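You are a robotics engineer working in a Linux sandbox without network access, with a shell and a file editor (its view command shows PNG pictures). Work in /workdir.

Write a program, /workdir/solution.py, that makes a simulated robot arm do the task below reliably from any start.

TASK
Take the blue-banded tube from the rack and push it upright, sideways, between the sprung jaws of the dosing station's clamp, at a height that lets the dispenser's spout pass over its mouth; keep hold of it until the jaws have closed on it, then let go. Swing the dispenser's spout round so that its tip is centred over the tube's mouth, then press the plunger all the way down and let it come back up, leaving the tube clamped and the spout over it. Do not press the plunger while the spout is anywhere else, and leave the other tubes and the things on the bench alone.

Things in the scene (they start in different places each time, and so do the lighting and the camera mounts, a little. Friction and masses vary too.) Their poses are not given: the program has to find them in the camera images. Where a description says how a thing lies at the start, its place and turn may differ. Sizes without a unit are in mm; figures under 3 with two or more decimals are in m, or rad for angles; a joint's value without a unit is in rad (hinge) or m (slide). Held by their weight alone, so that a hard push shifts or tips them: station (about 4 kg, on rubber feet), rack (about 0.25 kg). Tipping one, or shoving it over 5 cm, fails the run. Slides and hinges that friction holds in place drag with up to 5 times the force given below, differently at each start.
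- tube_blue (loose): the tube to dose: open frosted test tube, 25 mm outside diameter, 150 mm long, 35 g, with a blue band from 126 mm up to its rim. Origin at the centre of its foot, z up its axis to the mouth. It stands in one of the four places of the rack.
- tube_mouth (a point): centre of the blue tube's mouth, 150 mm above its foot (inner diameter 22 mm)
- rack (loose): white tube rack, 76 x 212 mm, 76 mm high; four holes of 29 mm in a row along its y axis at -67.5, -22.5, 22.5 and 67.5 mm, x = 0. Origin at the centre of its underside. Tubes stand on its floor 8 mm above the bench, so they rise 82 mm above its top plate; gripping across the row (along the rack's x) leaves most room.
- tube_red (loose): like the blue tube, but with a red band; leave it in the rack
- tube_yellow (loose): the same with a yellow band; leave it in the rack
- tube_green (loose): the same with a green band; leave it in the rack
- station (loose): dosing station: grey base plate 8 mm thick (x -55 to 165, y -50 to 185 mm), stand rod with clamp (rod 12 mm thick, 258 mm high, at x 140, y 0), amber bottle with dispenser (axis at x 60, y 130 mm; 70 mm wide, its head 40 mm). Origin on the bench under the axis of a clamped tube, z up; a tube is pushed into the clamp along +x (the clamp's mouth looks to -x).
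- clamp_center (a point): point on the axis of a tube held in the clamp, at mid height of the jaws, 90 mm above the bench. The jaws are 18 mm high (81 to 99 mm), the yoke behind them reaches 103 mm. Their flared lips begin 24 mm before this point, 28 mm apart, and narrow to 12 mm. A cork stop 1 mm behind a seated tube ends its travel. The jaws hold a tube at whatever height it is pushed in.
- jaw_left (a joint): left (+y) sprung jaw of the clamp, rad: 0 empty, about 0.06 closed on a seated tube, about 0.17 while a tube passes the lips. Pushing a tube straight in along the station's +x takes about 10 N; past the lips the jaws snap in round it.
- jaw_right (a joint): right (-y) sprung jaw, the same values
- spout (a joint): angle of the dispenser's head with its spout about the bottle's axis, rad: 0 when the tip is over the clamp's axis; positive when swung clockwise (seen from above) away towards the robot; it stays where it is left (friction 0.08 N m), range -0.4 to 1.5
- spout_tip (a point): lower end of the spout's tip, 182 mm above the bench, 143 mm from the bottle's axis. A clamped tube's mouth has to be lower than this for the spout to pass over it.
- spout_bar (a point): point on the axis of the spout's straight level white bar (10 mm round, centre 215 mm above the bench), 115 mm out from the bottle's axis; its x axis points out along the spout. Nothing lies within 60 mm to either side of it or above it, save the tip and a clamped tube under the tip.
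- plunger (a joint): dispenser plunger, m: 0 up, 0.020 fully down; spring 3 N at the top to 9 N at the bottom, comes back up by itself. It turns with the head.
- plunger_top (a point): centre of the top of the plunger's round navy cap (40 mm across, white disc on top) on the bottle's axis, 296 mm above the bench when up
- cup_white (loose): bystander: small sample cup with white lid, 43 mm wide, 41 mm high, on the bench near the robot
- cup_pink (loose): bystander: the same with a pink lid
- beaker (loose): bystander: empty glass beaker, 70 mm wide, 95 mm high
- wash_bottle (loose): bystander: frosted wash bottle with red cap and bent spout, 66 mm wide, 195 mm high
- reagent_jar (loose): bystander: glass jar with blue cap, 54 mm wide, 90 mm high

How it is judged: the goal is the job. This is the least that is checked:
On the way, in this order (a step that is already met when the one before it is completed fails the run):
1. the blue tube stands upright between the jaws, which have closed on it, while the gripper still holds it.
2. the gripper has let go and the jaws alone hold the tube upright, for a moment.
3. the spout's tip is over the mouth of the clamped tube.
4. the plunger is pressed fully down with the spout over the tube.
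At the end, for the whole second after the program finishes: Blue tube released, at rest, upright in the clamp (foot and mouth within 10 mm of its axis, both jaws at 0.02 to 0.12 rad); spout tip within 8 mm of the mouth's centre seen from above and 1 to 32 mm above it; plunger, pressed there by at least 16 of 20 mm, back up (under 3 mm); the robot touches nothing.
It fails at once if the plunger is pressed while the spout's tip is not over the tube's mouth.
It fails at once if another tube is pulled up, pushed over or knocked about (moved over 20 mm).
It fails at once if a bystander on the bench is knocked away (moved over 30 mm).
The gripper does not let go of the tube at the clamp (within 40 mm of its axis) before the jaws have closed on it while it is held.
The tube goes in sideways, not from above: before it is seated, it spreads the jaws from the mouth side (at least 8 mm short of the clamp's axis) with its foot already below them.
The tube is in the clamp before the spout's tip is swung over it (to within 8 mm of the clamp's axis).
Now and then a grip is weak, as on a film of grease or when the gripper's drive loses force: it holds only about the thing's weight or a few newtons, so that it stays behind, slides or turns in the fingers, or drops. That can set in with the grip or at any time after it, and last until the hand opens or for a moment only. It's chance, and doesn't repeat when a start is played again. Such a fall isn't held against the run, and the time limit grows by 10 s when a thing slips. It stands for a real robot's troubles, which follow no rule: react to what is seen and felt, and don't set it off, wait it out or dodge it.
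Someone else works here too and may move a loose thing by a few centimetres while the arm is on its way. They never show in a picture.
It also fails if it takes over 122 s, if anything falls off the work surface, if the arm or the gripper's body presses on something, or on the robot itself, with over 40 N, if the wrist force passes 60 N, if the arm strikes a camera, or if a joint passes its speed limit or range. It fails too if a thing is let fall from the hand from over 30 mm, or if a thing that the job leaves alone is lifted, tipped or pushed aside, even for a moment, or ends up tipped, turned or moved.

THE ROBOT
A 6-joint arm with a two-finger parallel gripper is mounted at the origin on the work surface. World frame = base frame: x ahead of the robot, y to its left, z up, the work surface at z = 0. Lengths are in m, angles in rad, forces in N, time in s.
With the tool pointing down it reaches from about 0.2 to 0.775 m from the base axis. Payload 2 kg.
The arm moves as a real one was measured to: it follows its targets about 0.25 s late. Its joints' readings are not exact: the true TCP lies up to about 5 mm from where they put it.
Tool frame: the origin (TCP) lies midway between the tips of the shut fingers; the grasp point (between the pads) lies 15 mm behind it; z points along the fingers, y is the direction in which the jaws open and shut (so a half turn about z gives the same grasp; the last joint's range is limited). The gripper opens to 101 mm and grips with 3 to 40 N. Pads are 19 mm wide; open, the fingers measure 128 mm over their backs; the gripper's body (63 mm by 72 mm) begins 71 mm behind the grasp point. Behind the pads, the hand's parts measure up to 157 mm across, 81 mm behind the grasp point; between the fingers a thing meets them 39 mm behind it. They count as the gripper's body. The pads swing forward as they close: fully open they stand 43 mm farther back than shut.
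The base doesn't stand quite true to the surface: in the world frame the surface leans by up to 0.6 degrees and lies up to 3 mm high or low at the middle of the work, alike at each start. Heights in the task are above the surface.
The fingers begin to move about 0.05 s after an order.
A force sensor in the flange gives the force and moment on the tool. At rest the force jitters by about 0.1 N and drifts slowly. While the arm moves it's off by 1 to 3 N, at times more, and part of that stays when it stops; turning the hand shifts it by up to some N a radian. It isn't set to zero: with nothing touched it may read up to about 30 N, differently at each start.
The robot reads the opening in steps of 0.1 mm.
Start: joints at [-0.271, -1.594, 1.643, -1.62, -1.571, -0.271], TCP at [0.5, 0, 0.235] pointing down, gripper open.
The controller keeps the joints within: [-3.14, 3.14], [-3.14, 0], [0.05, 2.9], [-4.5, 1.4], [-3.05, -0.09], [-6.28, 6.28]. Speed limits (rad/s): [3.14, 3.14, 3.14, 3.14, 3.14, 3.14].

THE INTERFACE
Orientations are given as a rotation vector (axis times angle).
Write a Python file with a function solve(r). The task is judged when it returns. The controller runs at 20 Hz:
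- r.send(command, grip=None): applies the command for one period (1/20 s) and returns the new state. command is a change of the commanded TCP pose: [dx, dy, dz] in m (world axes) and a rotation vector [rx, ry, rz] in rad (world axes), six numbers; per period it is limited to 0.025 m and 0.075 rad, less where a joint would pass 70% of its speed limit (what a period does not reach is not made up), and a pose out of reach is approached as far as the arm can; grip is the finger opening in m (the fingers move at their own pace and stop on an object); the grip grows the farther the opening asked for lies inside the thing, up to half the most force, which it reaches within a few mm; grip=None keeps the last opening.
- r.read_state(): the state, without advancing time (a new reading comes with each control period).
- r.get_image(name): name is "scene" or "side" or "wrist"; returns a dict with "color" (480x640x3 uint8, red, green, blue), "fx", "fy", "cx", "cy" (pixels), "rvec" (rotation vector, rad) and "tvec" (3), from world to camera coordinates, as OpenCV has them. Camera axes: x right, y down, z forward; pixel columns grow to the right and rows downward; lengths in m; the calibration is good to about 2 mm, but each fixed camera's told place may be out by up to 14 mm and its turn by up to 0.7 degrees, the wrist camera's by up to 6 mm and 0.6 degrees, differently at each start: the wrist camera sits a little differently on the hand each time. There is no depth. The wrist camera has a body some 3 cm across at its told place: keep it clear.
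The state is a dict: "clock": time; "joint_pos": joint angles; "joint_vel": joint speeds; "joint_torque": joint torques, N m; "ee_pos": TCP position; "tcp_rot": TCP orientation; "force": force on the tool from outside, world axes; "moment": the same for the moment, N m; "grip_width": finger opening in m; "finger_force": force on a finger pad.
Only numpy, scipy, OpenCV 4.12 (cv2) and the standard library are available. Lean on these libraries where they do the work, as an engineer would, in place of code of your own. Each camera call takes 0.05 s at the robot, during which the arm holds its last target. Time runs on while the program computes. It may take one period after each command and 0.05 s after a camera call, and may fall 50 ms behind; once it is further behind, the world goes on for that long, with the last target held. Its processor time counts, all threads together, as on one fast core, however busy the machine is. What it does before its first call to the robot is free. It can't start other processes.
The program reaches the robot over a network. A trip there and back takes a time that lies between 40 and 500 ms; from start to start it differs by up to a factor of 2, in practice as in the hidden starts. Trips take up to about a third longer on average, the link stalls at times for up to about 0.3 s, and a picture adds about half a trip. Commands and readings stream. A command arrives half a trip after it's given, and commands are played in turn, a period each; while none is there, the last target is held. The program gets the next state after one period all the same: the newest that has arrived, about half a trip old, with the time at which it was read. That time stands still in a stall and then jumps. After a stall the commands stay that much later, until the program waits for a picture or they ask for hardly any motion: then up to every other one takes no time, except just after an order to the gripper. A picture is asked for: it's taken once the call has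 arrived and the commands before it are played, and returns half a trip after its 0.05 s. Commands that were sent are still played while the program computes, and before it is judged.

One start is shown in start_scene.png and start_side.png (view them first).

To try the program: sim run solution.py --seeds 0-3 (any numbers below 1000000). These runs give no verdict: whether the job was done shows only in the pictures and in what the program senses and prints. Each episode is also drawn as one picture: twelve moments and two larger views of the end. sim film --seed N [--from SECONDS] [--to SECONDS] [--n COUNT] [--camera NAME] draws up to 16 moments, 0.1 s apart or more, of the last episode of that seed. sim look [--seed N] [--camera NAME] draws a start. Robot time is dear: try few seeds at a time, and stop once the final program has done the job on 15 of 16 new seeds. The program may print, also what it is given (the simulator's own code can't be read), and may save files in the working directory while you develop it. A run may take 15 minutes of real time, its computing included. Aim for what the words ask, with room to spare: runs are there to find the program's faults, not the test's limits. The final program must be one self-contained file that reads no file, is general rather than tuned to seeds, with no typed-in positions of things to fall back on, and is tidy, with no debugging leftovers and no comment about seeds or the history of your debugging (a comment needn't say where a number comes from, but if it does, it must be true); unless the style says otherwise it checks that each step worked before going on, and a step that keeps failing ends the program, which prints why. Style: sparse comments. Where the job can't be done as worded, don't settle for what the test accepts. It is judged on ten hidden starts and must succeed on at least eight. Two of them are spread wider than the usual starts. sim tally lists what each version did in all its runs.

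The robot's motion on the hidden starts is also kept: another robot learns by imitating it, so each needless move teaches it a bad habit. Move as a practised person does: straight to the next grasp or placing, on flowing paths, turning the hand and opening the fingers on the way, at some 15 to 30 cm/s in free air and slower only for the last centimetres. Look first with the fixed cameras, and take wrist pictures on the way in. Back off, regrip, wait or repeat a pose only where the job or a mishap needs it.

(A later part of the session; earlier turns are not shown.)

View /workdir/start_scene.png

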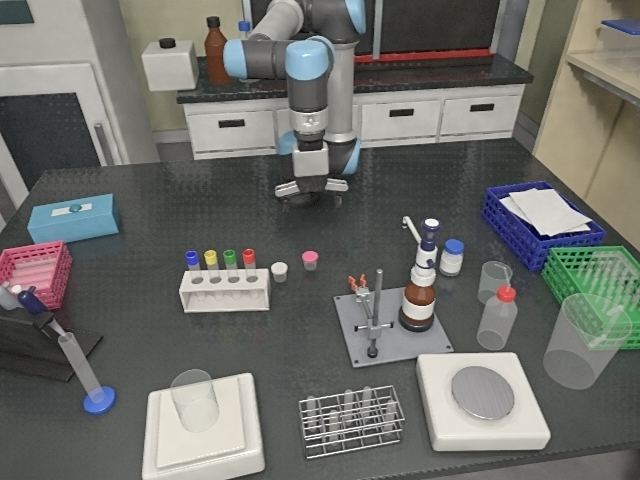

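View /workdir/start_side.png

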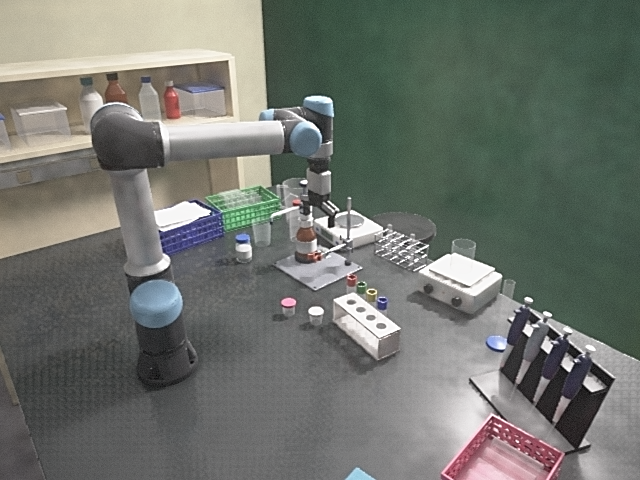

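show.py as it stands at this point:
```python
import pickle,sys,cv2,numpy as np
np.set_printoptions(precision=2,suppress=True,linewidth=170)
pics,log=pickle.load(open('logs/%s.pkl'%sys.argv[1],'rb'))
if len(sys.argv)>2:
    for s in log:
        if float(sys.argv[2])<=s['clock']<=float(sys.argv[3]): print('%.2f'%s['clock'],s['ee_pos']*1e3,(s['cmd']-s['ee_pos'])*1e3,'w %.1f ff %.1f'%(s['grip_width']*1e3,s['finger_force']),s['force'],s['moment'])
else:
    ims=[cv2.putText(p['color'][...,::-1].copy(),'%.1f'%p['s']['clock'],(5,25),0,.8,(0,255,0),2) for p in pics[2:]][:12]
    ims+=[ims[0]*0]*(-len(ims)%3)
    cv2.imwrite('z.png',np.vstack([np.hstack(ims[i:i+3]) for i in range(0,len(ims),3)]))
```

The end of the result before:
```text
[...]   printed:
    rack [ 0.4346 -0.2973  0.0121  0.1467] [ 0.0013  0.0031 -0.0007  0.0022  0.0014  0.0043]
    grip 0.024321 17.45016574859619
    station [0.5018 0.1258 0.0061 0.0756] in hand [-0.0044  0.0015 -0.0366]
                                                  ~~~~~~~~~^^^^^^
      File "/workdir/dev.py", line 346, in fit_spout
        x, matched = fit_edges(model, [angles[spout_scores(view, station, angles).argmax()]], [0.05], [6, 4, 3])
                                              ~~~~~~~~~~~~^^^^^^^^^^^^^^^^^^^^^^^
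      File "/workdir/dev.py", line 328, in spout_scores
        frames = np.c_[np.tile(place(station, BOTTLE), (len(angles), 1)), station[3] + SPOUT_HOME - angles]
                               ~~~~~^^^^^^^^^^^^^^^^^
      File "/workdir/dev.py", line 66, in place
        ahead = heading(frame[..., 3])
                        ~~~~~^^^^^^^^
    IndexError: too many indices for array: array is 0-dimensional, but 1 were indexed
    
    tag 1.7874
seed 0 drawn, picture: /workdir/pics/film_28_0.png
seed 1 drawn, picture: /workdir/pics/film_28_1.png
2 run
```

```bash
cd /workdir; python3 show.py 1.7791; cp z.png z2.png; python3 show.py 1.7874;  python3 show.py 1.7874 5 17
```

View /workdir/z.png

View /workdir/z2.png

```text
5.03 [ 434.66 -297.39  128.64] [-0.05  0.06 -3.56] w 42.0 ff 0.0 [ -4.88 -10.94  -4.3 ] [ 0.   -0.01 -0.06]
5.08 [ 434.64 -297.34  127.68] [-0.03  0.02 -2.6 ] w 42.0 ff 0.0 [ -5.28 -10.76  -4.93] [ 0.03  0.01 -0.05]
5.14 [ 434.6  -297.32  126.62] [ 0.   -0.   -1.53] w 42.0 ff 0.0 [ -4.44 -10.58  -4.05] [ 0.01  0.   -0.05]
5.20 [ 434.62 -297.33  126.07] [-0.01  0.01 -0.98] w 42.0 ff 0.0 [ -4.82 -10.31  -4.25] [ 0.01  0.01 -0.07]
5.24 [ 434.61 -297.32  125.8 ] [-0.   -0.01 -0.72] w 42.0 ff 0.0 [ -5.07 -10.09  -4.39] [ 0.01  0.02 -0.06]
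5.29 [ 434.59 -297.31  125.55] [ 0.02 -0.01 -0.46] w 42.0 ff 0.0 [ -5.1  -10.4   -4.31] [ 0.   -0.   -0.05]
5.34 [ 434.58 -297.32  125.39] [ 0.02 -0.01 -0.3 ] w 42.0 ff 0.0 [ -4.91 -10.33  -4.29] [ 0.01  0.02 -0.06]
5.39 [ 434.57 -297.32  125.29] [ 0.04 -0.   -0.2 ] w 42.0 ff 0.0 [ -4.97 -10.37  -4.3 ] [-0.    0.01 -0.04]
5.44 [ 434.63 -297.32  125.26] [-0.02  0.   -0.17] w 39.9 ff 0.0 [ -4.82 -10.64  -4.  ] [ 0.01  0.01 -0.05]
5.50 [ 434.61 -297.31  125.19] [ 0.   -0.01 -0.1 ] w 32.8 ff 0.0 [ -4.91 -10.79  -4.3 ] [ 0.01  0.01 -0.07]
5.53 [ 434.6  -297.34  125.17] [ 0.01  0.02 -0.08] w 28.6 ff 0.1 [ -4.74 -10.54  -3.89] [ 0.01  0.02 -0.06]
5.58 [ 434.59 -297.44  125.22] [ 0.02  0.11 -0.13] w 24.3 ff 17.4 [ -5.77 -10.81  -1.35] [ 0.    0.22 -0.07]
5.64 [ 434.61 -297.44  125.29] [-0.    0.12 -0.2 ] w 24.3 ff 17.4 [ -5.93 -10.74  -1.98] [ 0.01  0.3  -0.05]
5.70 [ 434.62 -297.44  125.29] [-0.01  0.11 -0.2 ] w 24.3 ff 17.5 [ -5.94 -10.79  -1.83] [ 0.03  0.3  -0.05]
5.75 [ 434.59 -297.45  125.23] [ 0.02  0.13 -0.14] w 24.3 ff 17.5 [ -5.96 -10.65  -1.77] [ 0.02  0.3  -0.07]
5.79 [ 434.61 -297.45  125.25] [-0.    0.12 -0.17] w 24.3 ff 17.5 [ -6.15 -10.91  -1.82] [ 0.02  0.31 -0.06]
6.36 [ 434.61 -297.46  125.28] [-0.01  0.14  0.73] w 24.3 ff 17.5 [ -6.01 -10.71  -1.7 ] [ 0.05  0.31 -0.07]
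6.40 [ 434.59 -297.44  125.25] [0.02 0.12 3.27] w 24.3 ff 17.5 [ -6.21 -10.9   -1.55] [ 0.03  0.29 -0.06]
6.46 [ 434.62 -297.44  125.29] [-0.02  0.12  7.47] w 24.3 ff 17.5 [ -6.48 -10.74  -1.51] [ 0.02  0.32 -0.07]
6.51 [ 434.62 -297.44  125.28] [-0.01  0.11 13.44] w 24.3 ff 17.5 [ -5.97 -10.79  -1.52] [ 0.02  0.31 -0.07]
6.54 [ 434.6  -297.44  125.26] [ 0.01  0.12 21.12] w 24.3 ff 17.5 [ -6.36 -10.75  -1.63] [ 0.04  0.32 -0.04]
6.61 [ 434.6  -297.46  125.27] [ 0.01  0.14 30.48] w 24.3 ff 17.5 [ -6.13 -10.72  -1.61] [ 0.04  0.33 -0.05]
6.66 [ 434.58 -297.43  125.24] [ 0.03  0.11 41.59] w 24.3 ff 17.5 [ -6.3  -10.81  -1.71] [ 0.03  0.31 -0.05]
6.70 [ 434.61 -297.43  125.27] [-0.    0.11 53.83] w 24.3 ff 17.4 [ -6.18 -10.96  -2.22] [ 0.02  0.28 -0.06]
6.76 [ 434.56 -297.34  125.44] [ 0.05  0.02 66.  ] w 24.2 ff 17.7 [ -5.43 -10.99  -4.63] [ 0.    0.01 -0.07]
6.80 [ 434.55 -297.3   125.9 ] [ 0.06 -0.03 77.88] w 24.2 ff 17.7 [ -5.01 -10.62  -5.74] [ 0.    0.02 -0.04]
6.86 [ 434.55 -297.24  127.35] [ 0.06 -0.08 88.75] w 24.2 ff 17.7 [ -4.55 -10.08  -5.83] [ 0.02  0.02 -0.06]
6.90 [ 434.54 -297.26  128.96] [ 0.07 -0.06 99.48] w 24.2 ff 17.7 [ -4.81 -10.9   -6.68] [ 0.01 -0.   -0.06]
6.96 [ 434.53 -297.23  132.37] [  0.08  -0.09 108.4 ] w 24.2 ff 17.7 [ -5.19 -10.39  -6.04] [ 0.03  0.   -0.04]
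7.02 [ 434.55 -297.3   137.57] [  0.06  -0.03 115.48] w 24.2 ff 17.7 [ -4.82 -11.45  -6.9 ] [ 0.03  0.01 -0.06]
7.06 [ 434.61 -297.29  142.46] [  0.    -0.03 121.63] w 24.2 ff 17.7 [ -4.85 -11.42  -6.91] [ 0.02  0.   -0.05]
7.12 [ 434.71 -297.49  151.11] [ -0.1    0.17 122.33] w 24.2 ff 17.7 [-5.81 -9.74 -5.87] [ 0.03  0.01 -0.07]
7.14 [ 434.78 -297.53  155.36] [ -0.17   0.26 125.71] w 24.2 ff 17.7 [ -5.17 -10.12  -6.42] [ 0.02  0.02 -0.06]
7.22 [ 435.02 -297.77  169.77] [ -0.38   2.24 116.94] w 24.2 ff 17.7 [ -4.53 -10.37  -6.87] [ 0.01  0.   -0.05]
7.26 [ 435.11 -297.91  178.59] [ -0.41   6.9  111.06] w 24.2 ff 17.7 [ -4.85 -11.45  -6.47] [ 0.02  0.   -0.06]
7.30 [ 435.23 -298.06  187.77] [ -0.44  13.92 102.32] w 24.2 ff 17.7 [ -5.2  -11.76  -7.19] [ 0.02 -0.   -0.07]
7.36 [ 435.35 -298.19  201.1 ] [-0.44 22.67 88.99] w 24.2 ff 17.7 [ -6.46 -11.31  -5.39] [ 0.02 -0.   -0.05]
7.41 [ 435.44 -298.27  212.85] [-0.39 33.06 77.23] w 24.2 ff 17.7 [ -5.74 -11.58  -5.35] [ 0.03  0.01 -0.07]
7.45 [ 435.48 -298.35  222.71] [-0.26 45.06 67.38] w 24.2 ff 17.7 [ -4.7  -10.62  -4.74] [ 0.03  0.03 -0.05]
7.52 [ 435.55 -298.37  238.05] [-0.16 57.42 52.04] w 24.2 ff 17.7 [ -5.52 -11.    -4.81] [ 0.02  0.02 -0.04]
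7.54 [ 435.55 -298.4   243.55] [ 0.02 69.77 46.53] w 24.2 ff 17.7 [ -5.61 -10.79  -5.59] [ 0.04  0.01 -0.06]
7.62 [ 435.5  -297.99  258.51] [ 0.24 81.7  31.58] w 24.2 ff 17.7 [ -5.61 -11.39  -5.99] [-0.03  0.01 -0.05]
7.67 [ 435.41 -296.92  266.81] [ 0.5  92.95 23.27] w 24.2 ff 17.7 [ -4.98 -12.45  -5.1 ] [-0.06  0.03 -0.06]
7.72 [ 435.3  -294.69  273.43] [  0.78 103.05  16.66] w 24.2 ff 17.7 [ -4.91 -11.82  -4.39] [-0.09  0.02 -0.06]
7.76 [ 435.26 -291.69  277.66] [  0.99 112.38  12.43] w 24.2 ff 17.7 [ -4.76 -12.64  -3.87] [-0.08  0.   -0.04]
7.78 [ 435.26 -289.39  279.71] [  1.16 122.41  10.38] w 24.2 ff 17.7 [ -5.27 -12.92  -4.77] [-0.1   0.01 -0.05]
7.87 [ 435.35 -278.88  284.46] [  1.24 124.23   5.63] w 24.2 ff 17.7 [ -5.11 -11.96  -5.74] [-0.09  0.02 -0.04]
7.92 [ 435.53 -270.59  286.25] [  1.24 128.27   3.84] w 24.2 ff 17.7 [ -5.92 -12.65  -4.78] [-0.07  0.02 -0.05]
7.96 [ 435.7  -262.82  287.38] [  1.24 132.82   2.71] w 24.2 ff 17.7 [ -4.22 -11.3   -4.94] [-0.05 -0.01 -0.02]
8.00 [ 435.89 -254.4   288.18] [  1.22 136.73   1.9 ] w 24.2 ff 17.7 [ -5.49 -11.24  -5.18] [-0.04  0.01 -0.05]
8.06 [ 436.2  -241.8   288.96] [  1.08 136.46   1.13] w 24.2 ff 17.7 [-5.79 -9.65 -5.45] [-0.    0.01 -0.05]
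8.12 [ 436.5  -228.55  289.48] [  0.95 135.54   0.61] w 24.2 ff 17.7 [ -5.18 -11.05  -5.07] [-0.02 -0.02 -0.06]
8.15 [ 436.69 -220.79  289.68] [  0.93 140.1    0.4 ] w 24.2 ff 17.7 [ -4.75 -11.91  -5.25] [-0.   -0.   -0.05]
8.22 [ 436.98 -205.    289.98] [  0.82 136.64   0.11] w 24.2 ff 17.7 [ -4.88 -10.53  -7.19] [ 0.03  0.02 -0.03]
8.26 [ 437.18 -194.97  290.05] [  0.78 138.95   0.04] w 24.2 ff 17.7 [ -5.54 -12.32  -5.58] [-0.01  0.   -0.05]
8.32 [ 437.44 -180.83  290.18] [  0.7  137.13  -0.09] w 24.2 ff 17.7 [ -5.45 -11.6   -5.49] [ 0.01  0.01 -0.05]
8.34 [ 437.55 -174.72  290.19] [  0.76 143.35  -0.1 ] w 24.2 ff 17.7 [ -5.23 -12.18  -5.92] [ 0.04  0.01 -0.07]
8.42 [ 437.86 -156.39  290.22] [  0.62 137.35  -0.13] w 24.2 ff 17.7 [ -4.89 -11.29  -4.69] [ 0.03  0.   -0.04]
8.47 [ 438.05 -144.1   290.21] [  0.61 137.38  -0.12] w 24.2 ff 17.7 [ -5.07 -11.3   -5.47] [-0.01  0.01 -0.07]
8.48 [ 438.11 -140.02  290.22] [  0.71 145.63  -0.13] w 24.2 ff 17.7 [ -4.31 -10.88  -5.94] [ 0.01  0.01 -0.04]
8.56 [ 438.41 -121.61  290.21] [  0.58 139.55  -0.12] w 24.2 ff 17.7 [ -5.4  -10.79  -5.87] [ 0.03  0.02 -0.05]
8.62 [ 438.63 -107.23  290.18] [  0.54 137.5   -0.09] w 24.2 ff 17.7 [ -5.02 -10.6   -6.49] [ 0.02  0.02 -0.07]
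8.66 [438.79 -97.   290.22] [  0.55 139.6   -0.13] w 24.2 ff 17.7 [ -5.71 -10.85  -6.12] [ 0.01  0.01 -0.06]
8.71 [438.97 -84.7  290.17] [  0.54 139.63  -0.08] w 24.2 ff 17.7 [ -4.9  -11.38  -5.68] [ 0.02  0.01 -0.05]
8.76 [439.14 -72.42 290.14] [  0.54 139.48  -0.06] w 24.2 ff 17.7 [ -4.52 -11.33  -5.94] [ 0.03  0.01 -0.06]
8.80 [439.3  -62.13 290.15] [  0.53 139.86  -0.06] w 24.2 ff 17.7 [ -4.94 -11.9   -5.51] [ 0.03  0.   -0.06]
8.86 [439.53 -47.78 290.17] [  0.42 134.48  -0.08] w 24.2 ff 17.7 [ -5.29 -12.11  -4.67] [ 0.01  0.03 -0.05]
8.91 [439.69 -35.51 290.13] [  0.37 129.45  -0.24] w 24.2 ff 17.7 [ -6.19 -11.87  -6.62] [ 0.04  0.01 -0.05]
8.96 [439.87 -23.21 290.13] [  0.25 122.22  -2.63] w 24.2 ff 17.7 [ -6.   -10.85  -5.83] [ 0.04  0.02 -0.06]
9.02 [440.07  -8.87 290.12] [  0.08 110.15  -7.76] w 24.2 ff 17.7 [ -5.66 -12.49  -6.22] [ 0.02  0.03 -0.05]
9.06 [440.21   1.38 290.12] [ -0.05 100.07 -15.03] w 24.2 ff 17.7 [ -4.15 -11.61  -5.87] [ 0.02 -0.   -0.03]
9.11 [440.4   13.67 290.1 ] [ -0.24  87.79 -24.01] w 24.2 ff 17.7 [ -5.93 -11.93  -5.22] [ 0.    0.01 -0.06]
9.17 [440.6   27.93 290.09] [ -0.44  73.52 -34.43] w 24.2 ff 17.7 [ -5.3  -10.97  -5.86] [ 0.05  0.   -0.06]
9.21 [440.71  37.97 290.07] [ -0.56  63.49 -43.78] w 24.2 ff 17.7 [ -5.05 -10.88  -4.6 ] [ 0.07 -0.01 -0.06]
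9.25 [440.79  47.67 290.08] [ -0.64  53.78 -51.45] w 24.2 ff 17.7 [ -4.77 -10.55  -4.97] [ 0.09  0.01 -0.07]
9.29 [440.85  56.88 290.08] [ -0.7   44.57 -57.41] w 24.2 ff 17.7 [-4.58 -9.3  -5.08] [ 0.09  0.01 -0.06]
9.37 [440.88  71.53 289.67] [ -0.72  29.92 -61.25] w 24.2 ff 17.7 [ -5.1  -11.27  -5.14] [ 0.16  0.02 -0.05]
9.42 [440.87  79.52 288.48] [ -0.72  21.93 -62.56] w 24.2 ff 17.7 [ -5.26 -10.18  -5.1 ] [ 0.18  0.02 -0.04]
9.47 [440.78  85.83 286.06] [ -0.62  15.63 -61.06] w 24.2 ff 17.7 [ -4.97 -10.15  -5.04] [ 0.13  0.03 -0.06]
10.03 [440.21 101.25 229.09] [ 0.07  0.36 -4.96] w 24.2 ff 17.7 [ -5.05 -10.74  -5.09] [ 0.02  0.   -0.05]
10.07 [440.21 101.3  227.82] [ 0.38  0.73 -5.94] w 24.2 ff 17.7 [ -4.5  -10.93  -4.81] [ 0.02 -0.   -0.05]
10.12 [440.18 101.37 226.9 ] [ 0.95  1.39 -8.9 ] w 24.2 ff 17.7 [ -4.97 -10.71  -4.45] [ 0.01  0.02 -0.04]
10.18 [440.15 101.38 226.16] [  1.74   2.39 -13.58] w 24.2 ff 17.7 [ -4.39 -10.56  -4.56] [ 0.02  0.01 -0.05]
10.22 [440.16 101.41 225.85] [  2.68   3.63 -20.05] w 24.2 ff 17.7 [ -4.61 -11.01  -5.23] [ 0.05  0.01 -0.05]
10.26 [440.13 101.42 225.64] [  3.68   4.92 -26.81] w 24.2 ff 17.7 [ -4.61 -10.79  -5.07] [ 0.01  0.01 -0.03]
10.32 [440.13 101.44 225.35] [  4.65   6.21 -33.5 ] w 24.2 ff 17.7 [ -4.81 -10.98  -4.78] [ 0.02  0.02 -0.03]
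10.35 [440.15 101.43 225.3 ] [  5.6    7.52 -40.41] w 24.2 ff 17.7 [ -5.   -11.12  -4.83] [ 0.03  0.01 -0.04]
10.43 [440.21 101.46 224.98] [  6.52   8.79 -47.06] w 24.2 ff 17.7 [ -4.86 -10.74  -4.47] [ 0.01  0.03 -0.05]
10.48 [440.33 101.63 224.19] [  7.37   9.92 -53.24] w 24.2 ff 17.7 [ -4.51 -10.53  -3.94] [ 0.02  0.01 -0.06]
10.53 [440.53 101.83 223.07] [  8.22  11.02 -59.08] w 24.2 ff 17.7 [ -5.38 -10.73  -4.57] [ 0.02  0.04 -0.04]
10.57 [440.86 102.22 220.85] [  9.35  11.96 -63.73] w 24.2 ff 17.7 [ -5.07 -10.86  -5.01] [ 0.03  0.01 -0.05]
10.62 [441.39 102.81 217.65] [ 10.99  12.71 -67.21] w 24.2 ff 17.7 [ -4.42 -11.45  -5.55] [ 0.01  0.01 -0.03]
10.68 [442.15 103.72 212.63] [ 13.46  13.1  -68.2 ] w 24.2 ff 17.7 [ -5.7  -11.52  -4.48] [ 0.03  0.04 -0.05]
10.71 [442.49 104.18 210.19] [ 17.    13.61 -69.61] w 24.2 ff 17.7 [ -5.06 -11.3   -4.14] [ 0.01  0.03 -0.06]
10.77 [443.41 105.32 204.08] [ 19.64  13.03 -65.14] w 24.2 ff 17.7 [ -5.97 -10.44  -4.98] [ 0.02  0.03 -0.03]
10.82 [444.36 106.58 197.34] [ 20.95  12.01 -58.78] w 24.2 ff 17.7 [-5.53 -9.51 -4.53] [ 0.01  0.01 -0.03]
10.88 [445.27 107.72 191.22] [ 20.92  10.96 -52.75] w 24.2 ff 17.7 [ -5.18 -10.82  -4.95] [ 0.03  0.01 -0.03]
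10.93 [446.19 108.9  184.86] [ 20.     9.77 -46.39] w 24.2 ff 17.7 [ -5.17 -11.15  -5.34] [ 0.03  0.01 -0.03]
10.98 [447.43 110.35 177.19] [ 18.77   8.33 -38.72] w 24.2 ff 17.7 [ -5.24 -10.98  -4.47] [ 0.02  0.01 -0.05]
11.01 [448.02 110.96 173.92] [ 18.17   7.71 -35.45] w 24.2 ff 17.7 [ -5.45 -11.09  -5.12] [ 0.03  0.01 -0.05]
11.08 [450.19 112.8  164.29] [ 16.01   5.87 -25.82] w 24.2 ff 17.7 [ -6.64 -10.77  -4.25] [ 0.02  0.04 -0.06]
11.12 [451.47 113.64 160.3 ] [ 14.73   5.03 -21.83] w 24.2 ff 17.7 [ -5.27 -10.79  -5.24] [ 0.03  0.04 -0.05]
11.18 [454.1  114.94 154.04] [ 12.09   3.73 -15.57] w 24.2 ff 17.7 [ -5.73 -10.59  -4.82] [ 0.04  0.04 -0.06]
11.22 [456.63 115.89 149.78] [  9.56   2.78 -11.3 ] w 24.2 ff 17.7 [ -5.77 -10.89  -5.63] [ 0.05 -0.   -0.05]
11.28 [459.29 116.76 145.97] [ 6.91  1.91 -7.49] w 24.2 ff 17.7 [ -5.07 -10.92  -5.43] [ 0.05 -0.03 -0.04]
11.32 [460.6  117.14 144.35] [ 5.59  1.53 -5.88] w 24.2 ff 17.7 [-4.96 -9.38 -4.99] [ 0.05 -0.03 -0.04]
11.38 [462.42 117.66 142.26] [ 3.77  1.01 -3.79] w 24.2 ff 17.7 [ -4.48 -10.24  -5.14] [ 0.04 -0.01 -0.04]
11.42 [463.35 117.94 141.18] [ 2.84  0.73 -2.71] w 24.2 ff 17.7 [ -5.02 -10.69  -5.48] [ 0.03 -0.02 -0.04]
11.47 [464.35 118.2  140.26] [ 1.84  0.48 -1.79] w 24.2 ff 17.7 [ -4.93 -11.3   -5.32] [ 0.02 -0.01 -0.04]
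11.53 [464.91 118.36 139.65] [ 1.28  0.31 -1.18] w 24.2 ff 17.7 [ -5.08 -11.02  -5.37] [ 0.02  0.01 -0.05]
11.58 [465.4  118.48 139.23] [ 0.79  0.2  -0.75] w 24.2 ff 17.7 [ -4.92 -10.55  -5.26] [ 0.03 -0.   -0.04]
11.63 [465.61 118.54 138.93] [ 0.58  0.13 -0.46] w 24.2 ff 17.7 [ -5.54 -10.7   -5.29] [ 0.03  0.02 -0.05]
11.67 [465.74 118.57 138.84] [ 0.45  0.1  -0.37] w 24.2 ff 17.7 [ -5.5  -11.22  -5.59] [ 0.04 -0.   -0.05]
12.24 [466.18 118.67 138.47] [ 0.74  0.06 -0.  ] w 24.2 ff 17.7 [ -5.47 -11.31  -5.31] [ 0.03  0.   -0.06]
12.29 [466.16 118.66 138.46] [1.97 0.16 0.01] w 24.2 ff 17.7 [ -5.37 -11.13  -5.29] [ 0.02 -0.01 -0.06]
12.34 [466.17 118.67 138.46] [3.42 0.26 0.01] w 24.2 ff 17.7 [ -5.51 -11.32  -5.61] [ 0.03  0.02 -0.05]
12.40 [466.17 118.69 138.45] [4.87 0.35 0.02] w 24.2 ff 17.7 [ -5.46 -11.37  -5.41] [ 0.02 -0.   -0.06]
12.44 [466.15 118.68 138.45] [6.34 0.48 0.02] w 24.2 ff 17.7 [ -5.33 -11.27  -5.32] [ 0.04  0.01 -0.05]
12.50 [466.17 118.67 138.46] [7.78 0.59 0.02] w 24.2 ff 17.7 [ -5.39 -11.07  -5.57] [ 0.03  0.02 -0.06]
12.53 [466.18 118.68 138.46] [9.23 0.69 0.01] w 24.2 ff 17.7 [ -5.56 -11.25  -5.58] [ 0.03  0.01 -0.06]
12.60 [466.17 118.68 138.43] [10.69  0.8   0.05] w 24.2 ff 17.7 [ -5.6  -11.24  -5.22] [ 0.02  0.02 -0.03]
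12.62 [466.24 118.66 138.47] [12.08  0.93  0.  ] w 24.2 ff 17.7 [ -5.55 -10.99  -5.37] [ 0.02  0.02 -0.05]
12.68 [466.54 118.69 138.46] [13.24  1.01  0.01] w 24.2 ff 17.7 [ -5.77 -10.98  -4.95] [ 0.02  0.03 -0.05]
12.73 [467.03 118.75 138.46] [14.2   1.06  0.01] w 24.2 ff 17.7 [ -5.98 -11.    -4.68] [ 0.02  0.02 -0.06]
12.78 [467.78 118.82 138.46] [14.9   1.1   0.01] w 24.2 ff 17.7 [ -6.45 -10.72  -5.34] [ 0.03  0.03 -0.08]
12.84 [468.92 118.89 138.47] [15.22  1.14  0.  ] w 24.2 ff 17.7 [ -5.21 -10.55  -5.32] [ 0.03  0.02 -0.04]
12.89 [470.03 118.96 138.47] [15.57  1.18  0.  ] w 24.2 ff 17.7 [ -5.09 -10.68  -5.63] [ 0.04  0.02 -0.06]
12.95 [471.44 119.09 138.48] [15.61  1.16 -0.  ] w 24.2 ff 17.7 [-6.49 -9.71 -4.78] [ 0.32  0.35 -0.07]
12.98 [472.18 119.29 138.42] [16.32  1.07  0.06] w 24.2 ff 17.7 [-6.55 -9.92 -5.33] [ 0.59  0.58 -0.04]
13.03 [473.45 119.43 138.34] [16.51  1.05  0.13] w 24.2 ff 17.7 [-7.19 -9.39 -4.73] [ 0.6   0.58 -0.07]
13.09 [475.04 119.57 138.32] [16.38  1.01  0.15] w 24.2 ff 17.7 [-7.1  -8.21 -5.63] [ 0.64  0.61 -0.07]
13.14 [476.43 119.71 138.34] [16.44  0.99  0.13] w 24.2 ff 17.7 [-7.58 -8.75 -4.94] [ 0.65  0.67 -0.08]
13.20 [478.05 119.87 138.32] [16.28  0.93  0.16] w 24.2 ff 17.7 [-8.3  -8.83 -4.82] [ 0.72  0.76 -0.09]
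13.23 [478.99 119.94 138.32] [16.79  0.97  0.15] w 24.2 ff 17.8 [-7.57 -8.47 -5.16] [ 0.75  0.8  -0.07]
13.29 [480.62 120.1  138.29] [16.61  0.93  0.19] w 24.2 ff 17.8 [-7.6  -8.08 -5.18] [ 0.81  0.88 -0.06]
13.35 [482.27 120.24 138.28] [16.43  0.89  0.19] w 24.2 ff 17.9 [-8.15 -8.73 -4.95] [ 0.73  1.15 -0.06]
13.38 [483.12 120.25 138.21] [17.03  1.    0.26] w 24.2 ff 18.2 [-10.21  -9.62  -4.93] [ 0.36  1.75 -0.07]
13.45 [484.72 120.22 138.05] [16.64  1.12  0.42] w 24.2 ff 18.6 [-12.   -10.93  -4.59] [-0.05  2.38 -0.06]
13.48 [485.65 120.25 138.02] [16.44  1.14  0.45] w 24.2 ff 18.6 [-11.59 -10.67  -5.14] [-0.03  2.2  -0.06]
13.55 [487.75 120.4  138.08] [14.33  0.99  0.39] w 24.2 ff 18.3 [ -9.31 -10.06  -5.56] [ 0.07  1.54 -0.06]
13.59 [489.09 120.51 138.17] [12.99  0.88  0.31] w 24.2 ff 18.2 [ -8.88 -11.12  -5.88] [ 0.14  1.23 -0.05]
13.64 [490.7  120.64 138.21] [11.39  0.75  0.26] w 24.2 ff 18.0 [ -7.91 -10.37  -5.96] [ 0.19  0.9  -0.07]
13.69 [492.26 120.75 138.3 ] [9.83 0.64 0.18] w 24.2 ff 17.9 [-7.06 -9.8  -5.83] [ 0.23  0.59 -0.07]
13.74 [493.84 120.91 138.37] [8.25 0.49 0.1 ] w 24.2 ff 17.8 [-6.06 -9.92 -5.39] [ 0.28  0.26 -0.05]
13.79 [495.41 121.01 138.45] [6.68 0.39 0.02] w 24.2 ff 17.8 [-4.94 -9.6  -6.35] [ 0.36 -0.02 -0.05]
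13.83 [496.69 121.11 138.51] [ 5.39  0.28 -0.03] w 24.2 ff 17.7 [-4.43 -9.64 -6.06] [ 0.37 -0.29 -0.08]
13.89 [498.35 121.23 138.56] [ 3.74  0.16 -0.08] w 24.2 ff 17.7 [-4.33 -9.7  -6.17] [ 0.45 -0.61 -0.07]
13.93 [499.32 121.29 138.56] [ 2.77  0.1  -0.09] w 24.2 ff 17.7 [-3.98 -9.13 -6.06] [ 0.5  -0.7  -0.07]
13.99 [500.35 121.41 138.58] [ 1.73 -0.02 -0.11] w 24.2 ff 17.7 [-3.45 -8.74 -5.36] [ 0.75 -0.61 -0.07]
14.04 [500.8  121.56 138.52] [ 1.29 -0.17 -0.05] w 24.2 ff 17.9 [-6.13 -8.51 -4.16] [ 0.84  0.24 -0.08]
14.09 [501.01 121.59 138.43] [ 1.08 -0.2   0.04] w 24.2 ff 18.0 [-7.75 -8.3  -3.64] [ 0.79  0.74 -0.06]
14.14 [501.16 121.63 138.4 ] [ 0.93 -0.24  0.08] w 24.2 ff 18.1 [-8.74 -8.41 -3.52] [ 0.78  1.06 -0.08]
14.19 [501.25 121.69 138.33] [ 0.84 -0.3   0.15] w 24.2 ff 18.2 [-8.86 -8.39 -3.22] [ 0.78  1.28 -0.06]
14.24 [501.37 121.69 138.32] [ 0.72 -0.29  0.15] w 24.2 ff 18.2 [-8.84 -8.07 -4.15] [ 0.79  1.25 -0.05]
14.28 [501.39 121.68 138.27] [ 0.7  -0.29  0.21] w 24.2 ff 18.3 [-9.48 -8.2  -3.59] [ 0.78  1.43 -0.06]
14.35 [501.45 121.73 138.26] [ 0.64 -0.33  0.21] w 24.2 ff 18.3 [-9.54 -8.48 -3.86] [ 0.8   1.46 -0.07]
14.38 [501.48 121.72 138.29] [ 0.61 -0.33  0.19] w 24.2 ff 18.3 [-9.8  -8.51 -4.41] [ 0.8   1.43 -0.07]
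14.44 [501.48 121.73 138.23] [ 0.61 -0.34  0.24] w 24.2 ff 18.3 [-9.86 -8.32 -4.62] [ 0.81  1.44 -0.07]
14.49 [501.49 121.72 138.22] [ 0.6  -0.33  0.25] w 24.2 ff 18.3 [-9.74 -8.36 -3.91] [ 0.81  1.49 -0.07]
14.55 [501.52 121.74 138.23] [ 0.57 -0.35  0.25] w 24.2 ff 18.3 [-9.91 -8.3  -4.23] [ 0.79  1.52 -0.09]
14.59 [501.52 121.72 138.23] [ 0.57 -0.33  0.24] w 24.2 ff 18.3 [-9.79 -8.25 -4.22] [ 0.8   1.5  -0.08]
14.64 [501.53 121.74 138.25] [ 0.56 -0.35  0.22] w 24.2 ff 18.3 [-10.03  -8.16  -4.07] [ 0.8   1.51 -0.06]
15.21 [501.52 121.7  138.25] [ 0.56 -0.31  0.23] w 24.2 ff 18.3 [-10.04  -8.41  -4.16] [ 0.8   1.53 -0.07]
15.25 [501.53 121.74 138.26] [ 0.56 -0.35  0.22] w 24.2 ff 18.3 [-9.93 -8.15 -4.31] [ 0.78  1.55 -0.06]
15.30 [501.52 121.71 138.24] [ 0.57 -0.32  0.24] w 24.2 ff 18.3 [-10.21  -8.27  -4.26] [ 0.79  1.54 -0.07]
15.37 [501.55 121.75 138.27] [ 0.53 -0.35  0.21] w 24.2 ff 18.3 [-9.95 -8.45 -3.98] [ 0.8   1.53 -0.06]
15.41 [501.53 121.72 138.23] [ 0.56 -0.33  0.24] w 24.2 ff 18.3 [-9.92 -8.4  -4.25] [ 0.79  1.56 -0.07]
15.46 [501.54 121.74 138.25] [ 0.55 -0.34  0.22] w 24.2 ff 18.3 [-9.91 -8.42 -4.07] [ 0.8   1.54 -0.08]
15.52 [501.53 121.75 138.24] [ 0.55 -0.36  0.24] w 24.2 ff 18.3 [-9.79 -8.29 -4.25] [ 0.79  1.53 -0.06]
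15.53 [501.55 121.72 138.24] [ 0.54 -0.33  0.24] w 25.5 ff 0.2 [-6.56 -9.65 -5.95] [ 0.17  0.22 -0.05]
15.61 [502.06 121.42 138.46] [ 0.03 -0.03  0.02] w 34.6 ff 0.0 [ -5.85 -10.62  -5.31] [ 0.03  0.01 -0.06]
15.66 [502.08 121.4  138.47] [ 0.01 -0.01  0.  ] w 40.9 ff 0.0 [ -5.96 -10.66  -5.31] [ 0.04  0.03 -0.07]
15.71 [502.08 121.4  138.47] [0.01 0.03 0.94] w 44.8 ff 0.0 [ -6.27 -10.6   -5.5 ] [ 0.04  0.01 -0.06]
15.75 [502.11 121.4  138.51] [-0.03  0.13  3.46] w 45.0 ff 0.0 [ -6.25 -10.63  -5.54] [ 0.04  0.01 -0.05]
15.80 [502.1  121.36 138.51] [-0.03  0.32  7.79] w 45.0 ff 0.0 [ -5.92 -10.68  -5.62] [ 0.04  0.01 -0.05]
15.87 [502.07 121.38 138.43] [-0.02  0.53 13.93] w 45.0 ff 0.0 [ -6.05 -10.86  -5.56] [ 0.04  0.02 -0.04]
15.91 [502.08 121.41 138.48] [-0.06  0.79 21.71] w 45.0 ff 0.0 [ -6.12 -10.33  -5.5 ] [ 0.04  0.02 -0.06]
15.96 [502.08 121.38 138.47] [-0.08  1.18 31.26] w 45.0 ff 0.0 [ -6.32 -10.67  -5.38] [ 0.04  0.   -0.05]
16.01 [502.07 121.38 138.48] [-0.11  1.6  42.54] w 45.0 ff 0.0 [ -6.16 -10.75  -5.45] [ 0.04 -0.01 -0.04]
16.04 [502.09 121.39 138.49] [-0.15  2.07 54.95] w 45.0 ff 0.0 [ -6.25 -10.64  -5.74] [ 0.03  0.   -0.06]
16.12 [502.01 121.41 138.72] [-0.11  2.51 66.91] w 45.0 ff 0.0 [ -5.92 -10.9   -5.9 ] [ 0.04  0.01 -0.04]
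16.17 [502.01 121.42 139.46] [-0.43  3.43 76.63] w 45.0 ff 0.0 [ -5.78 -10.31  -5.55] [ 0.03  0.01 -0.05]
16.22 [501.99 121.48 140.92] [-1.22  5.18 83.96] w 45.0 ff 0.0 [ -5.86 -10.78  -5.49] [ 0.03  0.01 -0.06]
16.26 [501.98 121.54 142.84] [-2.65  8.15 90.51] w 45.0 ff 0.0 [ -5.52 -10.13  -6.09] [ 0.04  0.01 -0.05]
16.32 [501.99 121.71 146.93] [-4.67 12.01 93.59] w 45.0 ff 0.0 [ -4.66 -10.13  -5.82] [ 0.04  0.   -0.05]
16.37 [502.01 121.88 151.9 ] [-6.93 16.25 93.89] w 45.0 ff 0.0 [ -5.57 -11.11  -6.22] [ 0.05  0.02 -0.05]
16.41 [502.07 122.09 157.18] [-9.34 20.63 92.42] w 45.0 ff 0.0 [ -4.77 -10.62  -6.15] [ 0.03  0.01 -0.04]
16.47 [502.28 122.43 166.34] [-11.96  24.95  86.03] w 45.0 ff 0.0 [ -5.71 -10.82  -7.18] [ 0.05  0.01 -0.07]
16.52 [502.45 122.77 175.43] [-14.57  29.3   78.98] w 45.0 ff 0.0 [ -6.03 -10.32  -5.64] [ 0.04 -0.01 -0.04]
16.56 [502.57 123.19 183.54] [-17.15  33.59  72.4 ] w 45.0 ff 0.0 [ -5.27 -10.94  -7.14] [ 0.02 -0.01 -0.06]
16.61 [502.54 123.84 193.38] [-19.59  37.65  63.58] w 45.0 ff 0.0 [ -4.89 -11.02  -5.9 ] [ 0.    0.   -0.06]
16.67 [502.14 125.21 204.63] [-21.66  40.98  52.88] w 45.0 ff 0.0 [ -5.63 -11.72  -5.18] [-0.01 -0.01 -0.06]
16.72 [501.36 127.04 213.74] [-23.35  43.85  44.17] w 45.0 ff 0.0 [ -5.5  -10.54  -5.37] [-0.01 -0.03 -0.04]
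16.76 [500.44 129.04 220.77] [-24.91  46.55  37.33] w 45.0 ff 0.0 [ -4.86 -10.77  -5.07] [-0.01 -0.01 -0.01]
16.79 [499.49 130.96 225.9 ] [-26.42  49.33  32.39] w 45.0 ff 0.0 [ -5.53 -10.48  -5.24] [ 0.   -0.01 -0.04]
16.87 [496.85 136.03 235.67] [-26.26  48.96  22.81] w 45.0 ff 0.0 [ -4.93 -10.45  -5.96] [ 0.03 -0.04 -0.04]
16.90 [495.53 138.56 239.25] [-27.42  51.13  19.42] w 45.0 ff 0.0 [ -4.86 -10.23  -5.4 ] [ 0.01 -0.02 -0.02]
16.96 [493.02 143.3  244.46] [-27.39  51.09  14.4 ] w 45.0 ff 0.0 [ -5.22 -10.21  -3.72] [ 0.03 -0.04 -0.01]
```

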